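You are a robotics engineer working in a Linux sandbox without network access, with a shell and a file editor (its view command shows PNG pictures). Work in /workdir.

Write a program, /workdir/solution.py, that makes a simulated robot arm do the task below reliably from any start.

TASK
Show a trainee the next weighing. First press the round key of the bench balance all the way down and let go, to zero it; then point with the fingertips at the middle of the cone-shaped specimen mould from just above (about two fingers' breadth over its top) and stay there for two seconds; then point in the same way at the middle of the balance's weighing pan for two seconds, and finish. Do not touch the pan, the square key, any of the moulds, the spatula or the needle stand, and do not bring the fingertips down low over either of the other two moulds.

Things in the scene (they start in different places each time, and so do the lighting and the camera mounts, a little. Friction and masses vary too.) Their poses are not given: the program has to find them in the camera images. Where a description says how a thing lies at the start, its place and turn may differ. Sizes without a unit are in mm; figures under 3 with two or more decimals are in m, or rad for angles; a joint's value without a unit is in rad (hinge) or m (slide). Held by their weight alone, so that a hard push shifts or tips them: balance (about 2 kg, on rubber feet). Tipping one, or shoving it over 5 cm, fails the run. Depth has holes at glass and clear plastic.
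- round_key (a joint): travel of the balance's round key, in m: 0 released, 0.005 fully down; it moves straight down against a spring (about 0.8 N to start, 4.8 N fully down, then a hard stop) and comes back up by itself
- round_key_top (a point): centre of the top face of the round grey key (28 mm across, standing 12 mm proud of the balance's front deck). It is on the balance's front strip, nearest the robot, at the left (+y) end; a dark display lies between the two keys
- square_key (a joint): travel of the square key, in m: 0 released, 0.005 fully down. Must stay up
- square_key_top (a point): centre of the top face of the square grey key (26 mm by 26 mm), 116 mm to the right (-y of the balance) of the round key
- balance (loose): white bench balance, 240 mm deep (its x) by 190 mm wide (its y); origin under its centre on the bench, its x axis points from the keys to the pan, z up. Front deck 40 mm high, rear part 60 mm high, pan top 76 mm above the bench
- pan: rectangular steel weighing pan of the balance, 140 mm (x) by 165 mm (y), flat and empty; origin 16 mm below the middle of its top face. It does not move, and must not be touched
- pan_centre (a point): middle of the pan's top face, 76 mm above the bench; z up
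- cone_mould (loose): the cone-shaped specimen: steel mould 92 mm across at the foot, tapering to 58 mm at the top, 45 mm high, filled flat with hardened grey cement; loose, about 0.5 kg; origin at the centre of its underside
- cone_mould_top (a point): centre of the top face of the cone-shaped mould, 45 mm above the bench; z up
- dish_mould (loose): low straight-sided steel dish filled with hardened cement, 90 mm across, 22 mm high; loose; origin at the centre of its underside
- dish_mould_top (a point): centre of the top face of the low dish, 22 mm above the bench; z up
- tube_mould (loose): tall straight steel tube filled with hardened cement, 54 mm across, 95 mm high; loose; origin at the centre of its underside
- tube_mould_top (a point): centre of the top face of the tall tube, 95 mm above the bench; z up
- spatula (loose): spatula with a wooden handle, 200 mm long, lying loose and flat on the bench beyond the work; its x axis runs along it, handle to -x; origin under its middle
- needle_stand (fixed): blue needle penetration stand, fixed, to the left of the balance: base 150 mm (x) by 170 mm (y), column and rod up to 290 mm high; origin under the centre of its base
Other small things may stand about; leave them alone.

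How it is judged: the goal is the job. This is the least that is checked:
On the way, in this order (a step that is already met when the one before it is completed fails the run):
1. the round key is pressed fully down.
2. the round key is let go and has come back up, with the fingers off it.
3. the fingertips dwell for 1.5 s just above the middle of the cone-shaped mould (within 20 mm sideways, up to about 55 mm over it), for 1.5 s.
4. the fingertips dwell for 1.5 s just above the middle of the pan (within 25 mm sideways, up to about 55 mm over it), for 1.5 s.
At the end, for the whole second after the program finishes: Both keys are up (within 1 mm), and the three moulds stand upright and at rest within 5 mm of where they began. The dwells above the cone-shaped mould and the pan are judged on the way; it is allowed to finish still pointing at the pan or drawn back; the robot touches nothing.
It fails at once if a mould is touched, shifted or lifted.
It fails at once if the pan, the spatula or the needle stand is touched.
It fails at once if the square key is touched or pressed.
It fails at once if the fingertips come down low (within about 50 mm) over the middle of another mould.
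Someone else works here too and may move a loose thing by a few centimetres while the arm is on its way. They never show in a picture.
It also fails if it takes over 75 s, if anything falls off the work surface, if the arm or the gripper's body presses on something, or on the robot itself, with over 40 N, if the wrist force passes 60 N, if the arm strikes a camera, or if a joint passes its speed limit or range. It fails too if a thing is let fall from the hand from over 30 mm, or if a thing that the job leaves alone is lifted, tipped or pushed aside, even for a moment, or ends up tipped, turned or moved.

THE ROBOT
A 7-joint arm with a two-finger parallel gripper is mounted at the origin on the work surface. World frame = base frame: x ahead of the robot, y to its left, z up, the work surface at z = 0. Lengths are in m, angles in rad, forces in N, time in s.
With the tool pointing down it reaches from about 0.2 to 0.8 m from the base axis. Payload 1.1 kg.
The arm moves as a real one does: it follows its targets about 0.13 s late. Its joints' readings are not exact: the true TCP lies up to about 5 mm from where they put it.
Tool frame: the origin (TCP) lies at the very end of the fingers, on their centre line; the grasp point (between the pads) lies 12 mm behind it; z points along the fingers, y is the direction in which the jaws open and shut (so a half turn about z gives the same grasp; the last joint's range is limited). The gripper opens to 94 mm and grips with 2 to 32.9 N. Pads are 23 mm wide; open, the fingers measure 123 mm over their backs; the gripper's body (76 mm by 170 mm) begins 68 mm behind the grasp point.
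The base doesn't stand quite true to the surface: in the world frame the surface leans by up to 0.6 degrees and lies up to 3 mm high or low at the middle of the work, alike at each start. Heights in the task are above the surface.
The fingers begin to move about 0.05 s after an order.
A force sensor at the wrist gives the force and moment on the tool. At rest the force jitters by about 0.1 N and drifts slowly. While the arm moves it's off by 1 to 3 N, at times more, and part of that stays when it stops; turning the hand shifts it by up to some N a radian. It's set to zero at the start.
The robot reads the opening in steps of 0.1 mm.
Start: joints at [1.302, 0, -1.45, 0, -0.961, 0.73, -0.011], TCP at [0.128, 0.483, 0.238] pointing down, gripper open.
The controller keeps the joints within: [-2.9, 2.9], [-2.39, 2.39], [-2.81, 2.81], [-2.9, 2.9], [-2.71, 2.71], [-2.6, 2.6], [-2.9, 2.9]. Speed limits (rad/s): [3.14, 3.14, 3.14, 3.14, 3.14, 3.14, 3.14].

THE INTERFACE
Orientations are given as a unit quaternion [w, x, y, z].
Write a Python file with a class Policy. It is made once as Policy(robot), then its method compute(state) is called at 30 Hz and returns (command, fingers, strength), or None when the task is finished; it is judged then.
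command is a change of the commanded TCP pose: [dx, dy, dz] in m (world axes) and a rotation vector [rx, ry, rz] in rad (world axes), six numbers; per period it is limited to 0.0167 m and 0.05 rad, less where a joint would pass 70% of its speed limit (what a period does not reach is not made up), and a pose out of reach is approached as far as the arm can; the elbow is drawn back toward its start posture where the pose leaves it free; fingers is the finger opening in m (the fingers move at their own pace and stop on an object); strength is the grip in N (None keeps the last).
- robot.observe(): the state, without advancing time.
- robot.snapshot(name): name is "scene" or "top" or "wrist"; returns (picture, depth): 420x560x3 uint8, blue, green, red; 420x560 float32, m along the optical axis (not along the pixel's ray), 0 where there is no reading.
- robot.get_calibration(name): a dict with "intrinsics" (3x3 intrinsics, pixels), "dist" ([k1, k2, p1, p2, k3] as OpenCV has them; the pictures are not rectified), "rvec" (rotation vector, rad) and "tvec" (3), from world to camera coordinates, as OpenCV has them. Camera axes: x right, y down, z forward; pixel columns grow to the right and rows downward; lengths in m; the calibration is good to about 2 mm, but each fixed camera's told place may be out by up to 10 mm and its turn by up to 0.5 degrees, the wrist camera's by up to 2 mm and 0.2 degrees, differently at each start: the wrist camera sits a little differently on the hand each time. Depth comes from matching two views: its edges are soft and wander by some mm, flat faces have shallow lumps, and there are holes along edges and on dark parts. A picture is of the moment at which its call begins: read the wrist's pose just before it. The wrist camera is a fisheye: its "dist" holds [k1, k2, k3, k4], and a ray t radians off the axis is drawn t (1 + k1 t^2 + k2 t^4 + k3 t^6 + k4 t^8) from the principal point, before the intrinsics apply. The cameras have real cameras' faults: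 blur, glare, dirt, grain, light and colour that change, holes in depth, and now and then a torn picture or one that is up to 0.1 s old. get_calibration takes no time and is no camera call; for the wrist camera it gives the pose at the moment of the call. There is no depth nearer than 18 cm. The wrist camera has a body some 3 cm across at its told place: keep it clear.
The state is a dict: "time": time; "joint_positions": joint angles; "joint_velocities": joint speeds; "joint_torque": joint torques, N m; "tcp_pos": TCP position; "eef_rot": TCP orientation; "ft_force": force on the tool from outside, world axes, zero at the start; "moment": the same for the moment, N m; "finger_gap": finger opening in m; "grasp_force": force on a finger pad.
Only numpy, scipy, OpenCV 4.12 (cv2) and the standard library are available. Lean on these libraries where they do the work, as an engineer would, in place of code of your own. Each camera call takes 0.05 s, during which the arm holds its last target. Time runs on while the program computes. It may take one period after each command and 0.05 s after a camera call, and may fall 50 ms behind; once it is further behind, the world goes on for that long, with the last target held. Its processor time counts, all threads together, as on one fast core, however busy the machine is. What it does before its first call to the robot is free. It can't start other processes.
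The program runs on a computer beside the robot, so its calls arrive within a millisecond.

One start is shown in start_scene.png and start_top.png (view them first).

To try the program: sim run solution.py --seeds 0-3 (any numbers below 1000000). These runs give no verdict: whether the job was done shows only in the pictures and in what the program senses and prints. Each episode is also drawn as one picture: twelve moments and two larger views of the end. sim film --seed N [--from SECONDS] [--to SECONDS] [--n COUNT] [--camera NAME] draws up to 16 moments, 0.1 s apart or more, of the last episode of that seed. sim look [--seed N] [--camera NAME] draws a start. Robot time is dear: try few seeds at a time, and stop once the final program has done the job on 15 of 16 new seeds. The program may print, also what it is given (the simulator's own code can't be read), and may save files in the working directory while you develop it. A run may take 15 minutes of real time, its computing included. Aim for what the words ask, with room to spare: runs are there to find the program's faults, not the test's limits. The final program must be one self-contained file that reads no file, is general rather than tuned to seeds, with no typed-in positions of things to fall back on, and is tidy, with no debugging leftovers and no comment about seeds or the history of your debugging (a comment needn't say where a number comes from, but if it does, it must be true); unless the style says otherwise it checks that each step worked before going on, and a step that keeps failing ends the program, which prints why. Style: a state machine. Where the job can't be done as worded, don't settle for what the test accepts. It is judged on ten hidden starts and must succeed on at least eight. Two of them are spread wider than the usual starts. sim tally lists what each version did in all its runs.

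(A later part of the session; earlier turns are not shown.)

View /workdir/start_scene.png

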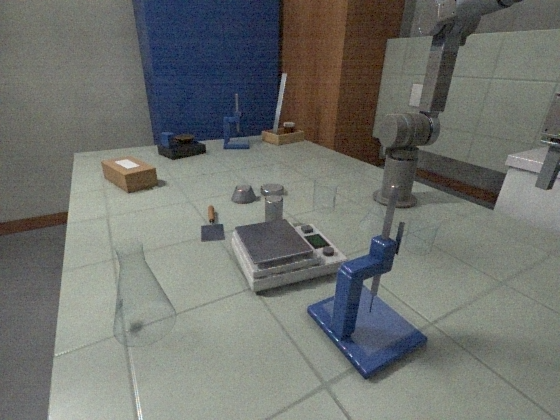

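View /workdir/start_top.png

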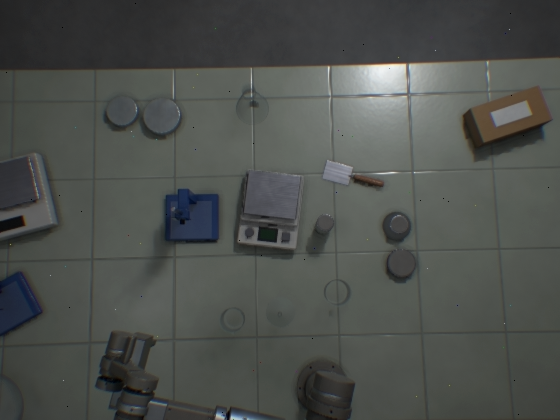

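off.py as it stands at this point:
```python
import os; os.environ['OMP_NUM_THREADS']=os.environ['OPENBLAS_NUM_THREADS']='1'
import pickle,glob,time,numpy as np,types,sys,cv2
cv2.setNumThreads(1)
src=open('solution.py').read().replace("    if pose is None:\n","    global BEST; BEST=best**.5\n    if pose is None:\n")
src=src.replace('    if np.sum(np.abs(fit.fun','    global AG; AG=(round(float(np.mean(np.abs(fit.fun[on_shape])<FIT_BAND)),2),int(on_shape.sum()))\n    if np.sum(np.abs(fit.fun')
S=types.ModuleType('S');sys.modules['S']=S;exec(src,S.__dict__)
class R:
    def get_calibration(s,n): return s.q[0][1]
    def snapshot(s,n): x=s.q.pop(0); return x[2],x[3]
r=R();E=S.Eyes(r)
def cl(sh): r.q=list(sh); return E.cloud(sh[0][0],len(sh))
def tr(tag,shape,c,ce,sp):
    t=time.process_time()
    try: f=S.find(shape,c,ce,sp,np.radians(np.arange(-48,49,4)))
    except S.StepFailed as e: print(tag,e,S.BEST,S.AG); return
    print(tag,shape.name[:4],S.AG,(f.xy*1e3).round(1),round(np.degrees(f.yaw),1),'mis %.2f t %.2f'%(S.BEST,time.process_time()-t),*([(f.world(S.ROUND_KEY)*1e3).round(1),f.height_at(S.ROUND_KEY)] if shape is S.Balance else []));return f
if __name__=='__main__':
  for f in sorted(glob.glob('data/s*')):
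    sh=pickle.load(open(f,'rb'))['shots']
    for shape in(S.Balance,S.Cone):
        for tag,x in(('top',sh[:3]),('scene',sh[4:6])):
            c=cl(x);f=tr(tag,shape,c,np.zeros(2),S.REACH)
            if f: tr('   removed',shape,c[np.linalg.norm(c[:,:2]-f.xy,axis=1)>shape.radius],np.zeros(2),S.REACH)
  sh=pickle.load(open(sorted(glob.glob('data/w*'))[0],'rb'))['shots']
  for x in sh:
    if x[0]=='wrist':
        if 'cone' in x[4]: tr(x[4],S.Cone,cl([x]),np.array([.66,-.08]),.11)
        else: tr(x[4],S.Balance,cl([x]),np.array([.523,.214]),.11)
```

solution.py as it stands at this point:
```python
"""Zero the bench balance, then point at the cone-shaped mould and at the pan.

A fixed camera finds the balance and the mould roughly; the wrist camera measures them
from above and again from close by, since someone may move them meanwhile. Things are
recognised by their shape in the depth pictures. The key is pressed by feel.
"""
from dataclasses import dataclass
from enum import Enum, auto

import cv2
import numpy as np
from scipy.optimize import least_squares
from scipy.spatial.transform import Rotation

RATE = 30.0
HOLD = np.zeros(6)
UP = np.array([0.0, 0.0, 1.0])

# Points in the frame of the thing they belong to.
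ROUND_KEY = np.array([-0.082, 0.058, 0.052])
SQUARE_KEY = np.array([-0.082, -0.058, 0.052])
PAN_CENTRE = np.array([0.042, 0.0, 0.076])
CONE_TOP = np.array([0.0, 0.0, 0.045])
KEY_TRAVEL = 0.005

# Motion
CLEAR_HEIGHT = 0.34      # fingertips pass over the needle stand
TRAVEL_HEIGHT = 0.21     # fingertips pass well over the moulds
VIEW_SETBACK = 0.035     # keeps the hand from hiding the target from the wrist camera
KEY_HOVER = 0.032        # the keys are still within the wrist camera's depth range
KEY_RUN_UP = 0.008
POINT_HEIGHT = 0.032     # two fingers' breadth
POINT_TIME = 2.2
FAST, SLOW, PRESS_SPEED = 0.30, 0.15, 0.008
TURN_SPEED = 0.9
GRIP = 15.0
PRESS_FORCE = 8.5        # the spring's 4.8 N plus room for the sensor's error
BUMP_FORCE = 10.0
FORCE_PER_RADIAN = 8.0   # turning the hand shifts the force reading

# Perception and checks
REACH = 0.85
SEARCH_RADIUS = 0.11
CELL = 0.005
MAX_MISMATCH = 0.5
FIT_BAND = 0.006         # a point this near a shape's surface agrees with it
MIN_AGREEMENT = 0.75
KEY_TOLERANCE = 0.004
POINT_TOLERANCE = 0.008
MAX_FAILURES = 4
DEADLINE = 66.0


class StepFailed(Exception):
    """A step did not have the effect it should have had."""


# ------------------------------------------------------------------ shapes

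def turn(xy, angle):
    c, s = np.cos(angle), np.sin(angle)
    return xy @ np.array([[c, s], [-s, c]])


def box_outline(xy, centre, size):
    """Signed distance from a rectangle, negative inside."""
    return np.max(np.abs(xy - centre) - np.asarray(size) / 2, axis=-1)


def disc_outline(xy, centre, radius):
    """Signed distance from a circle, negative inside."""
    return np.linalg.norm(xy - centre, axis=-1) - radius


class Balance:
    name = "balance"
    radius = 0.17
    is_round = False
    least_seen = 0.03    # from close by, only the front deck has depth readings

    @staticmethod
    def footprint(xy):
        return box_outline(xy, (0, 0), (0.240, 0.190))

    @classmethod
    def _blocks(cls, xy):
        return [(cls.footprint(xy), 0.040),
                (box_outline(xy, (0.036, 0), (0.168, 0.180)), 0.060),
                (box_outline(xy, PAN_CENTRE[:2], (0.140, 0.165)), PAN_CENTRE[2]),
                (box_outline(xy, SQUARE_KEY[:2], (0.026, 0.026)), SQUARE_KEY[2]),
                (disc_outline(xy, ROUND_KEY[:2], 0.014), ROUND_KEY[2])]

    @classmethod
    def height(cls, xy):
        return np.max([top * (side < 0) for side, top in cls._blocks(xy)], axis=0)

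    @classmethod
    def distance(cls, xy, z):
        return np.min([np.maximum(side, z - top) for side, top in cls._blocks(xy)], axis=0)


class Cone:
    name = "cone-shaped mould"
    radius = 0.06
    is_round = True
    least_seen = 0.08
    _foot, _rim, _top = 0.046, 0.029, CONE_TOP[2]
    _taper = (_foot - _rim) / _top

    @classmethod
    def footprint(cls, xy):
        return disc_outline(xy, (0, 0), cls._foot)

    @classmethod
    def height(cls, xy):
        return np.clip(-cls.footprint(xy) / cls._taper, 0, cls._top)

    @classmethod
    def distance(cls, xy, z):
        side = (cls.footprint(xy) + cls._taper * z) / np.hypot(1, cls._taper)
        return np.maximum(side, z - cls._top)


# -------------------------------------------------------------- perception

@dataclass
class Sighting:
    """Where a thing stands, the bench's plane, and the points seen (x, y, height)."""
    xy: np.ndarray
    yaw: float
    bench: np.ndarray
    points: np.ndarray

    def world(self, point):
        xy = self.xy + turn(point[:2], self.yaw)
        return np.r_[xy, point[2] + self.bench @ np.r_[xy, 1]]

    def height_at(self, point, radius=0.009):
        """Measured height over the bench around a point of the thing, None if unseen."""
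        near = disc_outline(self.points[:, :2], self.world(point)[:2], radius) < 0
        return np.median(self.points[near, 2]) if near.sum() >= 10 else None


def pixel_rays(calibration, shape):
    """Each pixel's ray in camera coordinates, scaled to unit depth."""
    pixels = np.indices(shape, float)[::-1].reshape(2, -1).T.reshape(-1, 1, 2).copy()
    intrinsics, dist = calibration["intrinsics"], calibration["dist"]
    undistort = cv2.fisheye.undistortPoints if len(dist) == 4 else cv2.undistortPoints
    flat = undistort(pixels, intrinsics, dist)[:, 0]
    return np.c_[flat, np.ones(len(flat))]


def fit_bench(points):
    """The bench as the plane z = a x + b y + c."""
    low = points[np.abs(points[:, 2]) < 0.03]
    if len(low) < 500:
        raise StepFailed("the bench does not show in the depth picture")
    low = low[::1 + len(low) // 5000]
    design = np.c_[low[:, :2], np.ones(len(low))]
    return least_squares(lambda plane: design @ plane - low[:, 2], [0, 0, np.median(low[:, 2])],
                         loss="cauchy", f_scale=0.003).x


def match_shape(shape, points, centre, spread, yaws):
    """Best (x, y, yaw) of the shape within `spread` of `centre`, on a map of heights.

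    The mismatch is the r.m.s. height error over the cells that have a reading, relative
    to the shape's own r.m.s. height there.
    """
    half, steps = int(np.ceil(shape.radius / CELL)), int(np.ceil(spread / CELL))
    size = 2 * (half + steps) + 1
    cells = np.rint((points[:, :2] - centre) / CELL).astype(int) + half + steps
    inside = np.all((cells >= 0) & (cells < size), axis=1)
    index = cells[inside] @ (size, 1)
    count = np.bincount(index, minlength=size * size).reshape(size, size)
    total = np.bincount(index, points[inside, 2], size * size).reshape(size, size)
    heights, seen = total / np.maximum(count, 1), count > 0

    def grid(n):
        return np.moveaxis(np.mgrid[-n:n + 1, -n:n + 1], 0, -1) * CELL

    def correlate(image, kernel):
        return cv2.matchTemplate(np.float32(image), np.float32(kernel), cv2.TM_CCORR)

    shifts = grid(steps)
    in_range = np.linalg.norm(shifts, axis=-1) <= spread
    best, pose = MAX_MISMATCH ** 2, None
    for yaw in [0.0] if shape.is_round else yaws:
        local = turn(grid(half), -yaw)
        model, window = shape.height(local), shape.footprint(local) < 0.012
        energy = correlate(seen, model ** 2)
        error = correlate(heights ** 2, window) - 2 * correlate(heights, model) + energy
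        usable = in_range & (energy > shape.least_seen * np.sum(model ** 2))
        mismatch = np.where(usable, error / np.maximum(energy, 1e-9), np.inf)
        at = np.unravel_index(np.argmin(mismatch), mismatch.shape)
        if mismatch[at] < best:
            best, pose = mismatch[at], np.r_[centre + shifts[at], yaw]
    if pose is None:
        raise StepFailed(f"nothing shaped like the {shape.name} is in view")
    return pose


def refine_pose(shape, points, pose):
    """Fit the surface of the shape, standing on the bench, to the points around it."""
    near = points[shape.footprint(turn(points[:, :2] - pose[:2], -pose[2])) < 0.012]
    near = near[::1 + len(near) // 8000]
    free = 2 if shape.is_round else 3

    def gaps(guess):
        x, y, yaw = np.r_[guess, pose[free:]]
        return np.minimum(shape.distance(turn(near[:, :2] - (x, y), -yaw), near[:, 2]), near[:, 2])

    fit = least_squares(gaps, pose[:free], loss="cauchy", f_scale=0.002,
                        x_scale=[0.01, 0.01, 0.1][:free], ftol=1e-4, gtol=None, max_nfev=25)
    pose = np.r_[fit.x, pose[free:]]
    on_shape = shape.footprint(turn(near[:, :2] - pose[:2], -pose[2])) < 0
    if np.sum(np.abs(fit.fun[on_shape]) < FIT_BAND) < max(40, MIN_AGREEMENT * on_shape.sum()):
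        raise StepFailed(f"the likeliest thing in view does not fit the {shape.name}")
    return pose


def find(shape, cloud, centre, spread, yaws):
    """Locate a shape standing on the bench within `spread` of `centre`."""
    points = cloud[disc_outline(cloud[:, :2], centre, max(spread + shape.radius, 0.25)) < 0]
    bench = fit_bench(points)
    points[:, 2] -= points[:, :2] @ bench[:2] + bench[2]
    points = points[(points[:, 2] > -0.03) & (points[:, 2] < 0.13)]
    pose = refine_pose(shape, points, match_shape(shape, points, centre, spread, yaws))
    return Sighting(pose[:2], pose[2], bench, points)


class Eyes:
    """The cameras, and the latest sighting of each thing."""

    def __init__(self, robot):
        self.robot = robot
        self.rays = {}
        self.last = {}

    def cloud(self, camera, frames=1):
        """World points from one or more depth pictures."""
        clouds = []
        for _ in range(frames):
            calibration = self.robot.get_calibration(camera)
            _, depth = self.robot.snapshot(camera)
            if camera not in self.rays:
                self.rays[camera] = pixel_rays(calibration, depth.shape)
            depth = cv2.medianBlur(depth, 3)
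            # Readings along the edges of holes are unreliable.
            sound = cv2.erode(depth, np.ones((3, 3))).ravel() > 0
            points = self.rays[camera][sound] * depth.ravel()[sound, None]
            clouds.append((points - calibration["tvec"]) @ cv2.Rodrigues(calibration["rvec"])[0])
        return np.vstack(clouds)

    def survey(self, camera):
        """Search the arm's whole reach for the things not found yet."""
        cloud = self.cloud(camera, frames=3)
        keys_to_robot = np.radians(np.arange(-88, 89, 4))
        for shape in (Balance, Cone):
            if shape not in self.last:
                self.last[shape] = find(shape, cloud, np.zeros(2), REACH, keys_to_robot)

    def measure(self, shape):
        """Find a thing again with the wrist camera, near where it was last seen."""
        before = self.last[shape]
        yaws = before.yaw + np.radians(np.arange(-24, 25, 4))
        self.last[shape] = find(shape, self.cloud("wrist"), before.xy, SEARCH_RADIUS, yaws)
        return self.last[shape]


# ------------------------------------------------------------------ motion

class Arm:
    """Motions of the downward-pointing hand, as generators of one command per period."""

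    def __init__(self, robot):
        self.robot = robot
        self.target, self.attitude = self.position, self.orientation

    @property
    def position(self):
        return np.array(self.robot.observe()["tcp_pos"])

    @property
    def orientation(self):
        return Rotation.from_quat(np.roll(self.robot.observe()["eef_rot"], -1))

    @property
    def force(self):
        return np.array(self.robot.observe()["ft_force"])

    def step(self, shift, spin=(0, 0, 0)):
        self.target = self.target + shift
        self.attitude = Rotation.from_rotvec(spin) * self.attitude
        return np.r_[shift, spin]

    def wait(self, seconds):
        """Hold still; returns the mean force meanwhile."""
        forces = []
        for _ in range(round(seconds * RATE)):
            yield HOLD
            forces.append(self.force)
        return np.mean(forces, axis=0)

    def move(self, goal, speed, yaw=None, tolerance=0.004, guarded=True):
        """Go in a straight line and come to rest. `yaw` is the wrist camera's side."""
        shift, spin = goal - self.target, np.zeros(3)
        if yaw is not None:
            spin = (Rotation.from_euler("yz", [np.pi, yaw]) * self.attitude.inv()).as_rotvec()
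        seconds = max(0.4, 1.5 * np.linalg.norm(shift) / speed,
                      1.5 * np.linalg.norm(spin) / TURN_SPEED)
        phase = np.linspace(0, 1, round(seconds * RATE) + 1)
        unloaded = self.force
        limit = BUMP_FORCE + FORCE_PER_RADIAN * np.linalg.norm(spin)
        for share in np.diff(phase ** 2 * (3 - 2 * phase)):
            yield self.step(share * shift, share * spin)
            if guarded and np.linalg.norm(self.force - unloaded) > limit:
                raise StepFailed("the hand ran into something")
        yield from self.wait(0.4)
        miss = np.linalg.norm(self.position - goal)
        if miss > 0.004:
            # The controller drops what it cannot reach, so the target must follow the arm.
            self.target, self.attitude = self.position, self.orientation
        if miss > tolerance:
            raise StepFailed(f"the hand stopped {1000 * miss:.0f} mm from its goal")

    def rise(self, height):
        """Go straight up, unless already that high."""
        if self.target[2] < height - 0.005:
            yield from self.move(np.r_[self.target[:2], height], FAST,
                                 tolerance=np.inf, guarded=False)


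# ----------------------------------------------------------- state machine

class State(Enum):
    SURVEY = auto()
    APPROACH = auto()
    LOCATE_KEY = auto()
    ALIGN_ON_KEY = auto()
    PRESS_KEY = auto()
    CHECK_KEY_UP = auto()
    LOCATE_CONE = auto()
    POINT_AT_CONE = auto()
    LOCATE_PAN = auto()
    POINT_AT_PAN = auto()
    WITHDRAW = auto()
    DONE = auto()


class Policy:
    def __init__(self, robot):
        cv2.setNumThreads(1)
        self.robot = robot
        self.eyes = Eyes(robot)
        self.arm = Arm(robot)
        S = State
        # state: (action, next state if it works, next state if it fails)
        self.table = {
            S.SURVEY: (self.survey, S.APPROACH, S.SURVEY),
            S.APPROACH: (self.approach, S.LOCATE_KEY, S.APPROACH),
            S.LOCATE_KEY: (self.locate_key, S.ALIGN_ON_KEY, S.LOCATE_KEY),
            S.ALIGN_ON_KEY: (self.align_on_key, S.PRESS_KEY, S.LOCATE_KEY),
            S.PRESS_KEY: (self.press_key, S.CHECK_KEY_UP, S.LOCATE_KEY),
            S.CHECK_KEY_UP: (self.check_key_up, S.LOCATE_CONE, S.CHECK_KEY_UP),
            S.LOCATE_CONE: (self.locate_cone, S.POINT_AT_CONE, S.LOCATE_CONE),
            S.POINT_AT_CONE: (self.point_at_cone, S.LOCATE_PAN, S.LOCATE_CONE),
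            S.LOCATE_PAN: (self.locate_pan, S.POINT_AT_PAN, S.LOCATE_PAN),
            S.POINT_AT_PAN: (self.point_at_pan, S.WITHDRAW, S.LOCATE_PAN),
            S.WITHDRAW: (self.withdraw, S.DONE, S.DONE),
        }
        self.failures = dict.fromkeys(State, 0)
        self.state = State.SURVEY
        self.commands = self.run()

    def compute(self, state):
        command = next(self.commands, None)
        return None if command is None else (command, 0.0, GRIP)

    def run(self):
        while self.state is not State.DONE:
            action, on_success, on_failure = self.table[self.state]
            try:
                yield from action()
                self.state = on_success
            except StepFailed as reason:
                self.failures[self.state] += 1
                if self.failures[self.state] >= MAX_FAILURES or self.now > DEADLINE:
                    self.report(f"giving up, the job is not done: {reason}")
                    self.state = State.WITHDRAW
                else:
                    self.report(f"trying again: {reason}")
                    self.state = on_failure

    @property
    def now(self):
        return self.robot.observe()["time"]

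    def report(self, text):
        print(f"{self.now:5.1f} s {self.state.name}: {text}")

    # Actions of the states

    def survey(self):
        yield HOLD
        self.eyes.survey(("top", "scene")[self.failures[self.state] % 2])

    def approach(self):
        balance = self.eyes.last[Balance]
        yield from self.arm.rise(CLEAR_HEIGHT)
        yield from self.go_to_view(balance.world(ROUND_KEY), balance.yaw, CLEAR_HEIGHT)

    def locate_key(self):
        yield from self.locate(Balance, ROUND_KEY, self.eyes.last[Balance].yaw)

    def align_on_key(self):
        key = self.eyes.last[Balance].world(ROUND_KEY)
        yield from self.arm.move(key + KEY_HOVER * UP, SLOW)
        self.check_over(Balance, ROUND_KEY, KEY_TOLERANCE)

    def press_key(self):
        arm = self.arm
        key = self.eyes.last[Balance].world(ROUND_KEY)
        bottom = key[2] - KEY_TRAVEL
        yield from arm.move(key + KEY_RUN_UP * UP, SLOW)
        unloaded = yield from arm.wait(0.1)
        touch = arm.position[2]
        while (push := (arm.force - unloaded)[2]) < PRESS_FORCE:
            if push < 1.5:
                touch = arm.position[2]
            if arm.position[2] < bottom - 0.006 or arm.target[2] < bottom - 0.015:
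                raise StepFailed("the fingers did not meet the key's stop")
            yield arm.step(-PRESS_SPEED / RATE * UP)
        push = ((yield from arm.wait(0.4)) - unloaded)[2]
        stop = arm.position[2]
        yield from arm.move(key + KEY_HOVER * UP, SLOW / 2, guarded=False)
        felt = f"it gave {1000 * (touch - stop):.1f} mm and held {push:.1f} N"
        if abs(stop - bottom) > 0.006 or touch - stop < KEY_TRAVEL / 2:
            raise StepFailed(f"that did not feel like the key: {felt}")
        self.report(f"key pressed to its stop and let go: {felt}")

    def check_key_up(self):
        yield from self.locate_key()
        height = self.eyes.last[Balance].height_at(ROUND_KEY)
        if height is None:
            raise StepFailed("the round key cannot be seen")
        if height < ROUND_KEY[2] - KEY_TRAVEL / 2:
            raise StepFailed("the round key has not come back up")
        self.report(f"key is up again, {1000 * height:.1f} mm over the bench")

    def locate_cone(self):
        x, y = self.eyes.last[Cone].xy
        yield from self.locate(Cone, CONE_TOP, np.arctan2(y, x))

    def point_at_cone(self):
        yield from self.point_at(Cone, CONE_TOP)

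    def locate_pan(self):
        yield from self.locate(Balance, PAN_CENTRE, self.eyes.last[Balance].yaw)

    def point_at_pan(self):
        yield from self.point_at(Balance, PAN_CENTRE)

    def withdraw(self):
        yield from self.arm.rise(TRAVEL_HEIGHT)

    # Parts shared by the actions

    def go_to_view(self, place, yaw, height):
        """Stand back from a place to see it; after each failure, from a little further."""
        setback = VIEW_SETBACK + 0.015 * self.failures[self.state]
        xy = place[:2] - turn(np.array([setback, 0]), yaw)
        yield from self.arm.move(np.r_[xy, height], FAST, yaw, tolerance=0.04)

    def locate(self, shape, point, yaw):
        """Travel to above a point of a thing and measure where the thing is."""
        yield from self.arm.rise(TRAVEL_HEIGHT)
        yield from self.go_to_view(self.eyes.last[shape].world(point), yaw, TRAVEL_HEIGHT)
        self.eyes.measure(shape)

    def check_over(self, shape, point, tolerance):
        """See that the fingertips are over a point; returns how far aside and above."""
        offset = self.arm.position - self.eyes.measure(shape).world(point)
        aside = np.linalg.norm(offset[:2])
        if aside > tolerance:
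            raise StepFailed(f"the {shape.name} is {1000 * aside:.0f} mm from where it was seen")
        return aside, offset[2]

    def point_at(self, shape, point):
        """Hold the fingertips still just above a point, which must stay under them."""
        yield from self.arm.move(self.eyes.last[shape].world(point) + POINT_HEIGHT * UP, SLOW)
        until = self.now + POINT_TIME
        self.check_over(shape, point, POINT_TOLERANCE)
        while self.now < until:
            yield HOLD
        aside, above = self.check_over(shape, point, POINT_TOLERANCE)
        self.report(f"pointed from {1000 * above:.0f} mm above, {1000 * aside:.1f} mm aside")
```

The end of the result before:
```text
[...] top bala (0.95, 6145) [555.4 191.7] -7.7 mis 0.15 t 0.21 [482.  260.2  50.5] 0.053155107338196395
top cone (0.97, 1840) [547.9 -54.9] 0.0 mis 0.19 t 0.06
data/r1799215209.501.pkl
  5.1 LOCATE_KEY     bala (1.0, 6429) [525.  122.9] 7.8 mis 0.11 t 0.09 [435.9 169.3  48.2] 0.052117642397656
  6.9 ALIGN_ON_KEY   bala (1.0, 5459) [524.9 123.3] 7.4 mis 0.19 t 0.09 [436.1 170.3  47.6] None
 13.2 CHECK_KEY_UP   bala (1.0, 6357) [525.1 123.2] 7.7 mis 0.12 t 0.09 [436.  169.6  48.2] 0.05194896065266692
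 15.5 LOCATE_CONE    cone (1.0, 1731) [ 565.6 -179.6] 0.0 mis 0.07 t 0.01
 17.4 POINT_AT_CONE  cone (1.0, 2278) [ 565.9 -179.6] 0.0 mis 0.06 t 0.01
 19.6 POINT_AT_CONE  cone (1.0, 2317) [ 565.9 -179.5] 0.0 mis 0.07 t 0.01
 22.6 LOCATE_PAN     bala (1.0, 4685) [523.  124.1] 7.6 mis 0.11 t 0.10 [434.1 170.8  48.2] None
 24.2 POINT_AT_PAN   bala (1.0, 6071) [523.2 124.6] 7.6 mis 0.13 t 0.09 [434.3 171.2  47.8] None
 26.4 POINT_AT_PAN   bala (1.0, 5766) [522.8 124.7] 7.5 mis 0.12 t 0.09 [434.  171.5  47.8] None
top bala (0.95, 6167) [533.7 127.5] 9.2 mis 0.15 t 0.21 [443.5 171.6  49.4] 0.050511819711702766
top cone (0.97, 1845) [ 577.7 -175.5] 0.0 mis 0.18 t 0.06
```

```bash
cd /workdir; python3 - <<'E'
s=open('solution.py').read()
def rep(a,b):
    global s
    assert s.count(a)==1,a
    s=s.replace(a,b)
rep("    least_seen = 0.03    # from close by, only the front deck has depth readings\n","    close_up_share = 0.03    # from close by, only the front deck has depth readings\n")
rep("    least_seen = 0.08\n","    close_up_share = 0.08    # from close by, the hand hides most of it\n")
rep("def match_shape(shape, points, centre, spread, yaws):","def match_shape(shape, points, centre, spread, yaws, share):")
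rep("    to the shape's own r.m.s. height there.\n","    to the shape's own r.m.s. height there. At least `share` of the shape must be in view.\n")
rep("shape.least_seen * np","share * np")
rep("def find(shape, cloud, centre, spread, yaws):","def find(shape, cloud, centre, spread, yaws, share):")
rep("centre, spread, yaws))","centre, spread, yaws, share))")
rep("find(shape, cloud, np.zeros(2), REACH, keys_to_robot)","find(shape, cloud, np.zeros(2), REACH,\n                                        keys_to_robot, SURVEY_SHARE)")
rep("before.xy, SEARCH_RADIUS, yaws)","before.xy, SEARCH_RADIUS,\n                                yaws, shape.close_up_share)")
rep("SEARCH_RADIUS = 0.11\n","SEARCH_RADIUS = 0.11\nSURVEY_SHARE = 0.25\n")
rep("        yield from self.arm.move(self.eyes.last[shape].world(point) + POINT_HEIGHT * UP, SLOW)\n","        place = self.eyes.last[shape].world(point) + POINT_HEIGHT * UP\n        yield from self.arm.move(place, SLOW, tolerance=POINT_TOLERANCE)\n")
open('solution.py','w').write(s)
s=open('off.py').read()
rep("np.radians(np.arange(-48,49,4)))","np.radians(np.arange(-48,49,4)),S.SURVEY_SHARE if sp>.5 else shape.close_up_share)")
open('off.py','w').write(s)
E
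python3 off.py | grep -E '^(top|scene)'
mv data/r* old/
cat solution.py tail.txt > dev.py; cat >> dev.py <<'E'
    def side(s):
        for i in range(2): s.rec.snapshot('scene')
    def check_over(s,*a):
        r=super().check_over(*a); s.side(); return r
    def locate(s,*a):
        yield from super().locate(*a); s.side()
    def withdraw(s):
        yield from super().withdraw()
        a=-.3;u=np.array([np.cos(a),np.sin(a)])
        def show(t): print(t,np.hypot(*s.arm.position[:2]).round(4),s.arm.position.round(4),s.arm.orientation.as_matrix()[:,2].round(3),s.rec.observe()['joint_positions'].round(2))
        yield from s.go_to_view(np.r_[.8*u,0],a,TRAVEL_HEIGHT); show('view')
        yield from s.arm.move(np.r_[.8*u,.08],SLOW,tolerance=1); show('point')
        yield from s.arm.rise(TRAVEL_HEIGHT); show('rise')
        yield from s.go_to_view(np.r_[.6,0,0],0,TRAVEL_HEIGHT); show('back')
E
sim run dev.py --seeds 24
cat > ind.py <<'E'
from off import *
D=pickle.load(open(sorted(glob.glob('data/r*'))[-1],'rb'));sc={}
for x in D['shots']:
    if x[0]=='scene': sc.setdefault(x[4],[]).append(x)
out=[]
for a,b,shape,pt in(('LOCATE_KEY','ALIGN_ON_KEY',S.Balance,S.ROUND_KEY),('LOCATE_CONE','POINT_AT_CONE',S.Cone,S.CONE_TOP),('LOCATE_PAN','POINT_AT_PAN',S.Balance,S.PAN_CENTRE)):
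    f=tr(a,shape,cl(sc[a]),sc[b][0][5]['tcp_pos'][:2],.15);T=f.world(pt);P=cl(sc[b])-T
    F=P[(np.hypot(P[:,0],P[:,1])<.035)&(P[:,2]>.015)&(P[:,2]<.06)]
    c=sc[b][0][1];C=-cv2.Rodrigues(c['rvec'])[0].T@c['tvec'];v=(T-C)[:2];v/=np.linalg.norm(v)
    if len(F): print('  finger n',len(F),'across',np.percentile(F[:,:2]@[-v[1],v[0]]*1e3,[2,98]).round(1),'along',np.percentile(F[:,:2]@v*1e3,[2,50,98]).round(1),'lowest',np.percentile(F[:,2]*1e3,2).round(1))
    uv=cv2.projectPoints(np.array([T,T+[0,0,.032]]),c['rvec'],c['tvec'],c['intrinsics'],c['dist'])[0][:,0]
    im=cv2.resize(sc[b][0][2],None,fx=6,fy=6,interpolation=cv2.INTER_CUBIC);uv=((uv+.5)*6).astype(int)
    for p in uv: cv2.circle(im,tuple(p.tolist()),4,(0,0,255),-1)
    out.append(im[uv[1,1]-270:uv[1,1]+270,uv[1,0]-270:uv[1,0]+270])
cv2.imwrite('m.png',np.hstack(out))
E
python3 ind.py
```

View /workdir/m.png

```text
top bala (0.95, 6111) [538. 120.] 2.8 mis 0.16 t 0.24 [453.2 173.9  51.8] 0.04852444720616211
scene bala (0.99, 4360) [536.8 129.5] 3.5 mis 0.18 t 0.17 [451.4 182.4  46.8] 0.052825609087767636
top cone (0.96, 1695) [547.2 -76.8] 0.0 mis 0.21 t 0.06
scene cone (0.96, 631) [549.7 -64.4] 0.0 mis 0.40 t 0.04
top bala (0.95, 6172) [521.7 214.2] -16.0 mis 0.16 t 0.21 [458.8 292.6  57.1] 0.04849933183075813
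scene bala (0.97, 5002) [504.6 215.2] -16.5 mis 0.16 t 0.17 [442.5 294.1  40. ] 0.05241936299238862
top cone (0.99, 1797) [666.1 -81.4] 0.0 mis 0.14 t 0.06
scene cone (0.99, 1130) [653.1 -78. ] 0.0 mis 0.26 t 0.04
top bala (0.97, 6103) [559.8 225.5] 18.9 mis 0.16 t 0.20 [463.4 253.8  44.9] 0.05057780574265305
scene bala (0.99, 5753) [570.  206.7] 18.1 mis 0.17 t 0.16 [474.  236.4  43.1] 0.05231737211963214
top cone (0.98, 1907) [ 468.7 -286.5] 0.0 mis 0.22 t 0.06
scene cone (0.99, 648) [ 483.1 -304.2] 0.0 mis 0.26 t 0.03
seed 24: ran (40.09 s, 0.69 s of it while the program computed)
  peaks (forces smoothed over 0.04 s; joint_speed as a share of its limit): {'wrist_N': 11.26, 'joint_speed': 0.33}; upsets: ['balance was moved 35 mm at 4.7 s']
  printed:
     11.6 s PRESS_KEY: key pressed to its stop and let go: it gave 4.8 mm and held 11.0 N
     13.6 s CHECK_KEY_UP: key is up again, 52.4 mm over the bench
     21.5 s POINT_AT_CONE: pointed from 33 mm above, 0.9 mm aside
     30.0 s POINT_AT_PAN: pointed from 33 mm above, 0.9 mm aside
    view 0.7654 [ 0.7309 -0.2271  0.2131] [ 0.004 -0.003 -1.   ] [-0.31  0.82 -0.55 -0.   -0.6   1.17 -0.01]
    point 0.8 [ 0.7641 -0.2371  0.0806] [ 0.002 -0.001 -1.   ] [-0.31  0.98 -0.58  0.   -0.5   1.08 -0.01]
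    rise 0.8014 [ 0.7658 -0.2361  0.2134] [ 0.007 -0.002 -1.   ] [-0.31  0.99 -0.33  0.   -0.46  1.35 -0.01]
    back 0.565 [5.650e-01 4.000e-04 2.096e-01] [-0.  0. -1.] [-0.01  0.18 -1.35  0.   -0.82  0.8  -0.01]
    /workdir/data/r1799215269.366.pkl
seed 24 drawn, picture: /workdir/pics/film_12_24.png
1 run
LOCATE_KEY bala (0.99, 4908) [443.5 244.8] 0.5 mis 0.18 t 0.13 [361.1 302.2  45.3] 0.05136494728734746
  finger n 294 across [-17.3  15.6] along [-21.7 -13.8  11. ] lowest 22.5
LOCATE_CONE cone (0.99, 644) [ 514.8 -343.1] 0.0 mis 0.23 t 0.01
  finger n 110 across [-17.2   1.8] along [-19.1 -16.7  26.7] lowest 28.4
LOCATE_PAN bala (0.99, 4873) [443.5 244.8] 0.5 mis 0.18 t 0.11 [361.1 302.1  45.5] 0.0518093006353229
  finger n 631 across [-18.1  14.5] along [-20.9 -12.9  16.5] lowest 20.8
```

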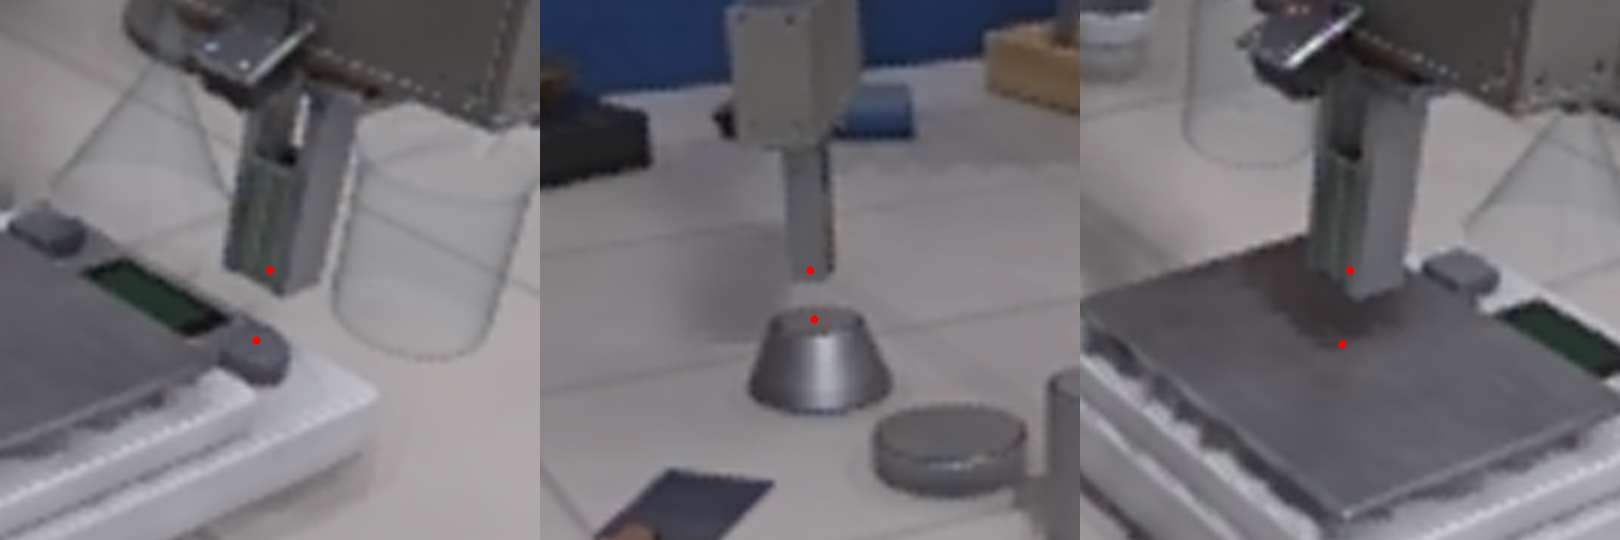

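```bash
cd /workdir; awk 'length>100' solution.py; md5sum solution.py; sim run solution.py --seeds 500-507
```

```text
610ef5d4340a2abe64c98612e69ec06f  solution.py
seed 500: ran (34.38 s, 0.58 s of it while the program computed)
  peaks (forces smoothed over 0.04 s; joint_speed as a share of its limit): {'wrist_N': 10.57, 'joint_speed': 0.21}; upsets: ['balance was moved 22 mm at 6.0 s']
  printed:
      7.2 s ALIGN_ON_KEY: trying again: the balance is 20 mm from where it was seen
     15.2 s PRESS_KEY: key pressed to its stop and let go: it gave 4.9 mm and held 9.9 N
     17.1 s CHECK_KEY_UP: key is up again, 52.6 mm over the bench
     24.4 s POINT_AT_CONE: pointed from 33 mm above, 0.9 mm aside
     32.1 s POINT_AT_PAN: pointed from 33 mm above, 0.8 mm aside
seed 501: ran (28.17 s, 0.51 s of it while the program computed)
  peaks (forces smoothed over 0.04 s; joint_speed as a share of its limit): {'wrist_N': 11.5, 'joint_speed': 0.23}
  printed:
     11.5 s PRESS_KEY: key pressed to its stop and let go: it gave 4.8 mm and held 11.0 N
     13.4 s CHECK_KEY_UP: key is up again, 52.7 mm over the bench
     19.4 s POINT_AT_CONE: pointed from 32 mm above, 1.0 mm aside
     25.9 s POINT_AT_PAN: pointed from 31 mm above, 1.6 mm aside
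seed 502: ran (29.64 s, 0.51 s of it while the program computed)
  peaks (forces smoothed over 0.04 s; joint_speed as a share of its limit): {'wrist_N': 13.03, 'joint_speed': 0.22}; upsets: ['balance was moved 20 mm at 4.8 s']
  printed:
     11.3 s PRESS_KEY: key pressed to its stop and let go: it gave 4.3 mm and held 12.0 N
     13.2 s CHECK_KEY_UP: key is up again, 52.5 mm over the bench
     20.0 s POINT_AT_CONE: pointed from 32 mm above, 1.6 mm aside
     27.4 s POINT_AT_PAN: pointed from 32 mm above, 1.2 mm aside
seed 503: ran (30.31 s, 0.57 s of it while the program computed)
  peaks (forces smoothed over 0.04 s; joint_speed as a share of its limit): {'wrist_N': 11.56, 'joint_speed': 0.21}
  printed:
     11.6 s PRESS_KEY: key pressed to its stop and let go: it gave 4.1 mm and held 10.6 N
     13.6 s CHECK_KEY_UP: key is up again, 52.5 mm over the bench
     20.6 s POINT_AT_CONE: pointed from 32 mm above, 1.1 mm aside
     28.1 s POINT_AT_PAN: pointed from 32 mm above, 1.1 mm aside
seed 504: ran (30.44 s, 0.54 s of it while the program computed)
  peaks (forces smoothed over 0.04 s; joint_speed as a share of its limit): {'wrist_N': 11.88, 'joint_speed': 0.24}
  printed:
     11.2 s PRESS_KEY: key pressed to its stop and let go: it gave 4.2 mm and held 10.7 N
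     13.1 s CHECK_KEY_UP: key is up again, 52.3 mm over the bench
     20.3 s POINT_AT_CONE: pointed from 32 mm above, 1.5 mm aside
     28.2 s POINT_AT_PAN: pointed from 32 mm above, 0.7 mm aside
seed 505: ran (28.21 s, 0.54 s of it while the program computed)
  peaks (forces smoothed over 0.04 s; joint_speed as a share of its limit): {'wrist_N': 11.81, 'joint_speed': 0.21}
  printed:
     11.2 s PRESS_KEY: key pressed to its stop and let go: it gave 4.3 mm and held 10.8 N
     13.2 s CHECK_KEY_UP: key is up again, 52.3 mm over the bench
     19.1 s POINT_AT_CONE: pointed from 33 mm above, 0.7 mm aside
     26.0 s POINT_AT_PAN: pointed from 32 mm above, 0.4 mm aside
seed 506: ran (32.11 s, 0.64 s of it while the program computed)
  peaks (forces smoothed over 0.04 s; joint_speed as a share of its limit): {'wrist_N': 11.97, 'joint_speed': 0.26}; upsets: ['balance was moved 34 mm at 5.9 s']
  printed:
      7.3 s ALIGN_ON_KEY: trying again: the balance is 35 mm from where it was seen
     15.6 s PRESS_KEY: key pressed to its stop and let go: it gave 3.9 mm and held 11.1 N
     17.5 s CHECK_KEY_UP: key is up again, 52.1 mm over the bench
     23.5 s POINT_AT_CONE: pointed from 33 mm above, 0.6 mm aside
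     29.9 s POINT_AT_PAN: pointed from 32 mm above, 1.8 mm aside
seed 507: ran (29.86 s, 0.53 s of it while the program computed)
  peaks (forces smoothed over 0.04 s; joint_speed as a share of its limit): {'wrist_N': 11.33, 'joint_speed': 0.21}
  printed:
     11.6 s PRESS_KEY: key pressed to its stop and let go: it gave 4.4 mm and held 10.8 N
     13.5 s CHECK_KEY_UP: key is up again, 52.4 mm over the bench
     20.3 s POINT_AT_CONE: pointed from 32 mm above, 0.9 mm aside
     27.6 s POINT_AT_PAN: pointed from 32 mm above, 0.4 mm aside
seed 500 drawn, picture: /workdir/pics/film_20_500.png
seed 501 drawn, picture: /workdir/pics/film_20_501.png
seed 502 drawn, picture: /workdir/pics/film_20_502.png
seed 503 drawn, picture: /workdir/pics/film_20_503.png
seed 504 drawn, picture: /workdir/pics/film_20_504.png
seed 505 drawn, picture: /workdir/pics/film_20_505.png
seed 506 drawn, picture: /workdir/pics/film_20_506.png
seed 507 drawn, picture: /workdir/pics/film_20_507.png
8 run
```

```bash
cd /workdir; sim run solution.py --seeds 508-515; sim tally
```

View /workdir/pics/film_20_506.png

```text
seed 508: ran (34.43 s, 0.63 s of it while the program computed)
  peaks (forces smoothed over 0.04 s; joint_speed as a share of its limit): {'wrist_N': 11.68, 'joint_speed': 0.22}; upsets: ['balance was moved 34 mm at 6.4 s']
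  printed:
      7.5 s ALIGN_ON_KEY: trying again: the balance is 35 mm from where it was seen
     15.8 s PRESS_KEY: key pressed to its stop and let go: it gave 4.0 mm and held 11.0 N
     17.7 s CHECK_KEY_UP: key is up again, 52.3 mm over the bench
     24.7 s POINT_AT_CONE: pointed from 32 mm above, 1.5 mm aside
     32.2 s POINT_AT_PAN: pointed from 33 mm above, 0.6 mm aside
seed 509: ran (29.17 s, 0.6 s of it while the program computed)
  peaks (forces smoothed over 0.04 s; joint_speed as a share of its limit): {'wrist_N': 11.03, 'joint_speed': 0.22}
  printed:
     11.4 s PRESS_KEY: key pressed to its stop and let go: it gave 3.7 mm and held 10.8 N
     13.4 s CHECK_KEY_UP: key is up again, 52.1 mm over the bench
     19.9 s POINT_AT_CONE: pointed from 33 mm above, 1.2 mm aside
     26.9 s POINT_AT_PAN: pointed from 32 mm above, 0.4 mm aside
seed 510: ran (28.92 s, 0.66 s of it while the program computed)
  peaks (forces smoothed over 0.04 s; joint_speed as a share of its limit): {'wrist_N': 12.04, 'joint_speed': 0.23}
  printed:
     11.8 s PRESS_KEY: key pressed to its stop and let go: it gave 4.0 mm and held 10.2 N
     13.7 s CHECK_KEY_UP: key is up again, 52.4 mm over the bench
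     19.9 s POINT_AT_CONE: pointed from 32 mm above, 0.9 mm aside
     26.7 s POINT_AT_PAN: pointed from 32 mm above, 0.7 mm aside
seed 511: ran (28.68 s, 0.58 s of it while the program computed)
  peaks (forces smoothed over 0.04 s; joint_speed as a share of its limit): {'wrist_N': 11.64, 'joint_speed': 0.27}
  printed:
     11.1 s PRESS_KEY: key pressed to its stop and let go: it gave 4.6 mm and held 10.9 N
     13.0 s CHECK_KEY_UP: key is up again, 52.3 mm over the bench
     19.4 s POINT_AT_CONE: pointed from 33 mm above, 1.2 mm aside
     26.4 s POINT_AT_PAN: pointed from 32 mm above, 0.9 mm aside
seed 512: ran (33.06 s, 0.49 s of it while the program computed)
  peaks (forces smoothed over 0.04 s; joint_speed as a share of its limit): {'wrist_N': 11.76, 'joint_speed': 0.24}
  printed:
     11.9 s PRESS_KEY: key pressed to its stop and let go: it gave 4.7 mm and held 10.6 N
     13.8 s CHECK_KEY_UP: key is up again, 52.5 mm over the bench
     22.0 s POINT_AT_CONE: pointed from 32 mm above, 2.1 mm aside
     30.8 s POINT_AT_PAN: pointed from 32 mm above, 0.3 mm aside
seed 513: ran (32.31 s, 0.68 s of it while the program computed)
  peaks (forces smoothed over 0.04 s; joint_speed as a share of its limit): {'wrist_N': 11.3, 'joint_speed': 0.28}; upsets: ['balance was moved 31 mm at 5.8 s']
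  printed:
      7.2 s ALIGN_ON_KEY: trying again: the balance is 32 mm from where it was seen
     15.6 s PRESS_KEY: key pressed to its stop and let go: it gave 4.0 mm and held 10.7 N
     17.5 s CHECK_KEY_UP: key is up again, 52.2 mm over the bench
     23.6 s POINT_AT_CONE: pointed from 33 mm above, 1.1 mm aside
     30.1 s POINT_AT_PAN: pointed from 32 mm above, 1.5 mm aside
seed 514: ran (28.88 s, 0.58 s of it while the program computed)
  peaks (forces smoothed over 0.04 s; joint_speed as a share of its limit): {'wrist_N': 12.24, 'joint_speed': 0.23}
  printed:
     11.7 s PRESS_KEY: key pressed to its stop and let go: it gave 4.2 mm and held 11.2 N
     13.7 s CHECK_KEY_UP: key is up again, 52.2 mm over the bench
     20.0 s POINT_AT_CONE: pointed from 33 mm above, 0.8 mm aside
     26.6 s POINT_AT_PAN: pointed from 32 mm above, 0.4 mm aside
seed 515: ran (28.39 s, 0.62 s of it while the program computed)
  peaks (forces smoothed over 0.04 s; joint_speed as a share of its limit): {'wrist_N': 11.96, 'joint_speed': 0.24}
  printed:
     11.7 s PRESS_KEY: key pressed to its stop and let go: it gave 4.5 mm and held 11.3 N
     13.7 s CHECK_KEY_UP: key is up again, 52.3 mm over the bench
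     19.6 s POINT_AT_CONE: pointed from 32 mm above, 0.6 mm aside
     26.2 s POINT_AT_PAN: pointed from 33 mm above, 0.2 mm aside
seed 508 drawn, picture: /workdir/pics/film_28_508.png
seed 509 drawn, picture: /workdir/pics/film_28_509.png
seed 510 drawn, picture: /workdir/pics/film_28_510.png
seed 511 drawn, picture: /workdir/pics/film_28_511.png
seed 512 drawn, picture: /workdir/pics/film_28_512.png
seed 513 drawn, picture: /workdir/pics/film_28_513.png
seed 514 drawn, picture: /workdir/pics/film_28_514.png
seed 515 drawn, picture: /workdir/pics/film_28_515.png
8 run
version 1, probe0.py: 3 runs, on seeds 1-3; peak wrist force 0 N, highest fall 0 mm, largest shift of a thing to be left alone 0 mm
version 2, probe1.py: 1 runs, on seeds 2; peak wrist force 1 N, highest fall 0 mm, largest shift of a thing to be left alone 0 mm
version 3, dev.py: 2 runs, on seeds 0-1; peak wrist force 12 N, highest fall 0 mm, largest shift of a thing to be left alone 0 mm
version 4, dev.py: 5 runs, on seeds 2,11,28,32,37; peak wrist force 12 N, highest fall 0 mm, largest shift of a thing to be left alone 0 mm
version 5, dev.py: 1 runs, on seeds 24; peak wrist force 11 N, highest fall 0 mm, largest shift of a thing to be left alone 0 mm
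version 6, solution.py as it stands: 16 runs, on seeds 500-515; peak wrist force 13 N, highest fall 0 mm, largest shift of a thing to be left alone 0 mm
```

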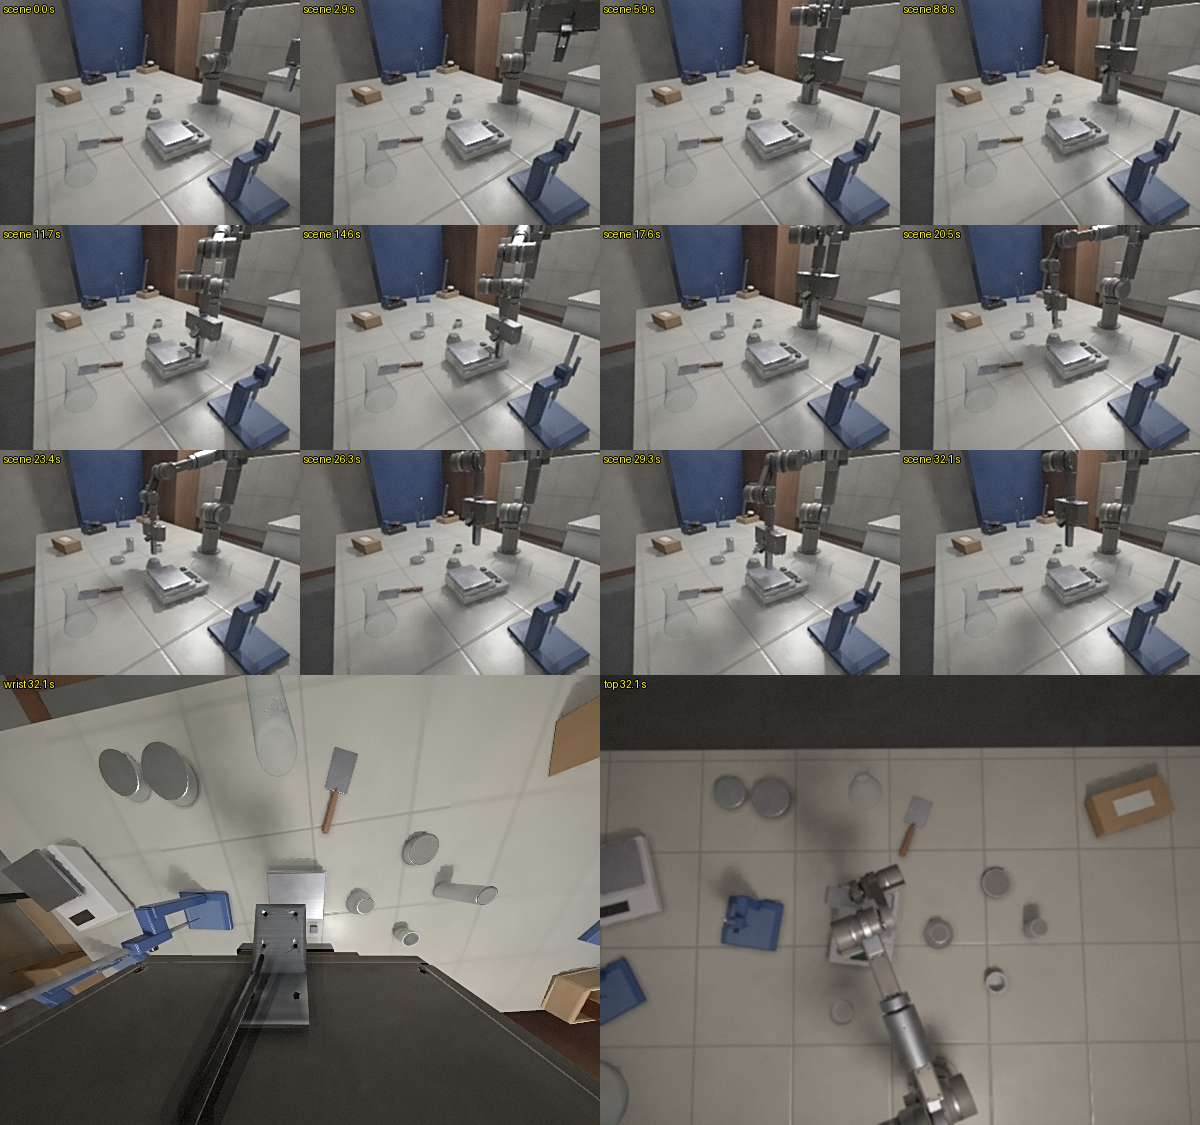

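```bash
cd /workdir; python3 - <<'E'
import subprocess,cv2,numpy as np
T=[24.4,19.4,20.0,20.6,20.3,19.1,23.5,20.3,24.7,19.9,19.9,19.4,22.0,23.6,20.0,19.6];I=[]
for i,t in enumerate(T):
    o=subprocess.run(f'sim film --seed {500+i} --from {t-2.0:.1f} --to {t:.1f} --n 2 --camera scene',shell=True,capture_output=True,text=True).stdout
    im=cv2.imread(o.split()[-1]);I.append(im)
print(I[0].shape)
h,w=I[0].shape[:2];used=np.where(I[0].std(axis=(0,2))>3)[0].max()+1;w=used//2
J=[cv2.putText(cv2.resize(np.hstack([im[int(.25*h):int(.62*h),k*w+int(.3*w):k*w+int(.66*w)] for k in(0,1)]),(500,int(500*.37*h/(.72*w))),interpolation=cv2.INTER_CUBIC),str(500+i),(3,18),0,.6,(0,0,255),2) for i,im in enumerate(I)]
cv2.imwrite('m.png',np.vstack([np.hstack(J[k:k+4]) for k in range(0,16,4)]))
E
md5sum solution.py
```

View /workdir/m.png

```text
(450, 1200, 3)
610ef5d4340a2abe64c98612e69ec06f  solution.py
```

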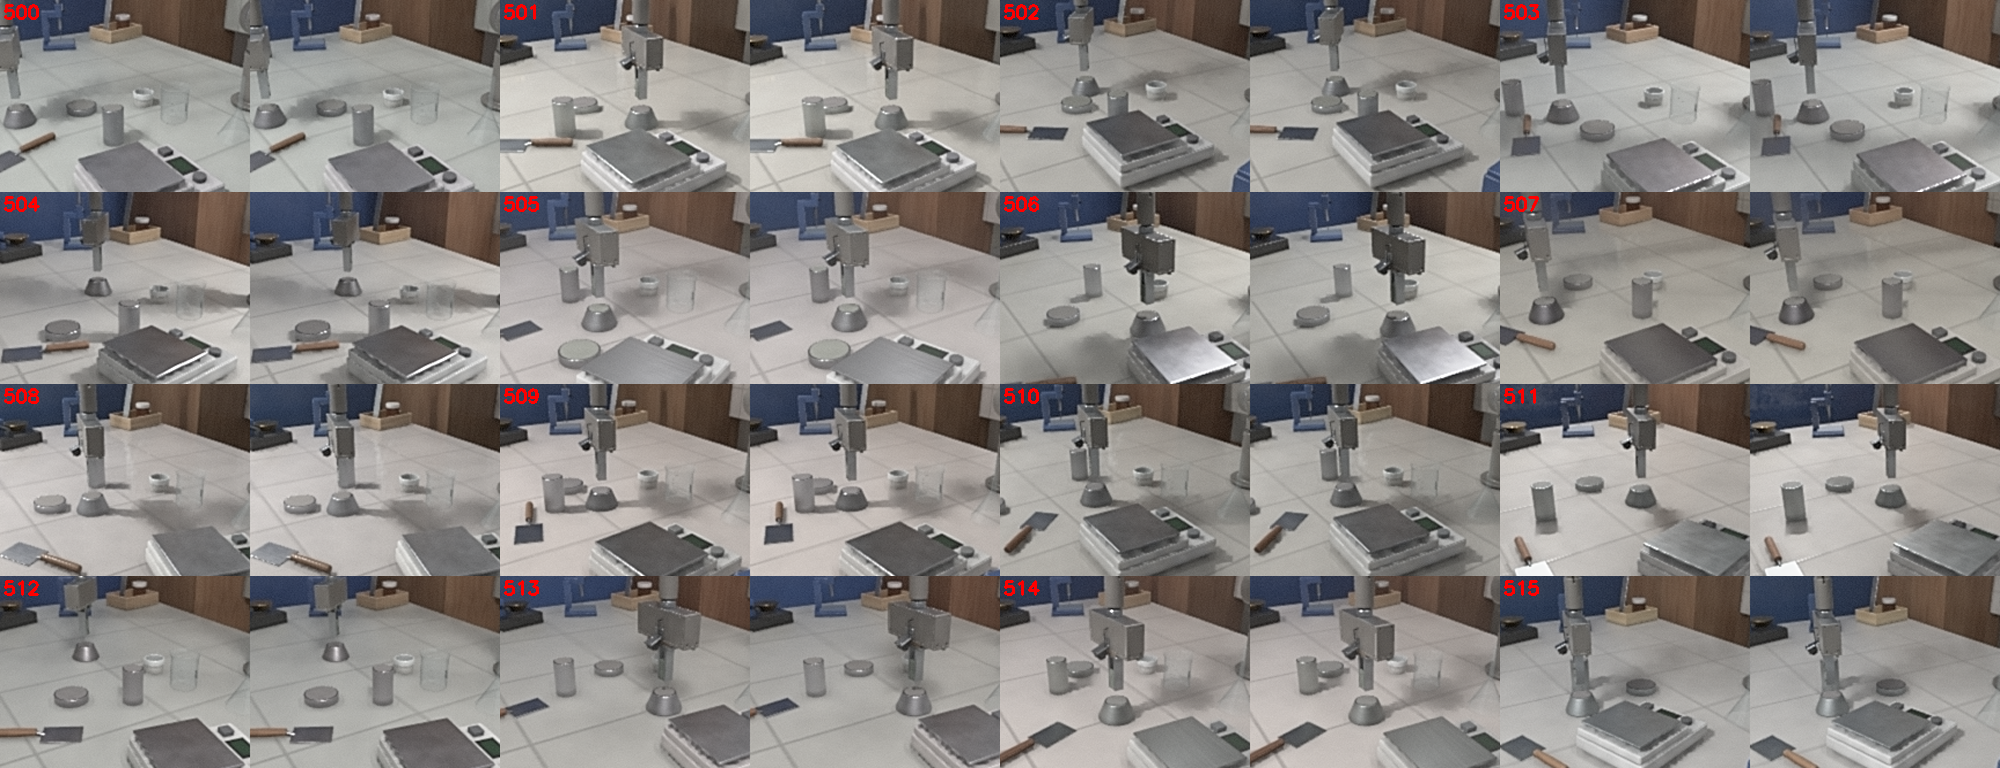

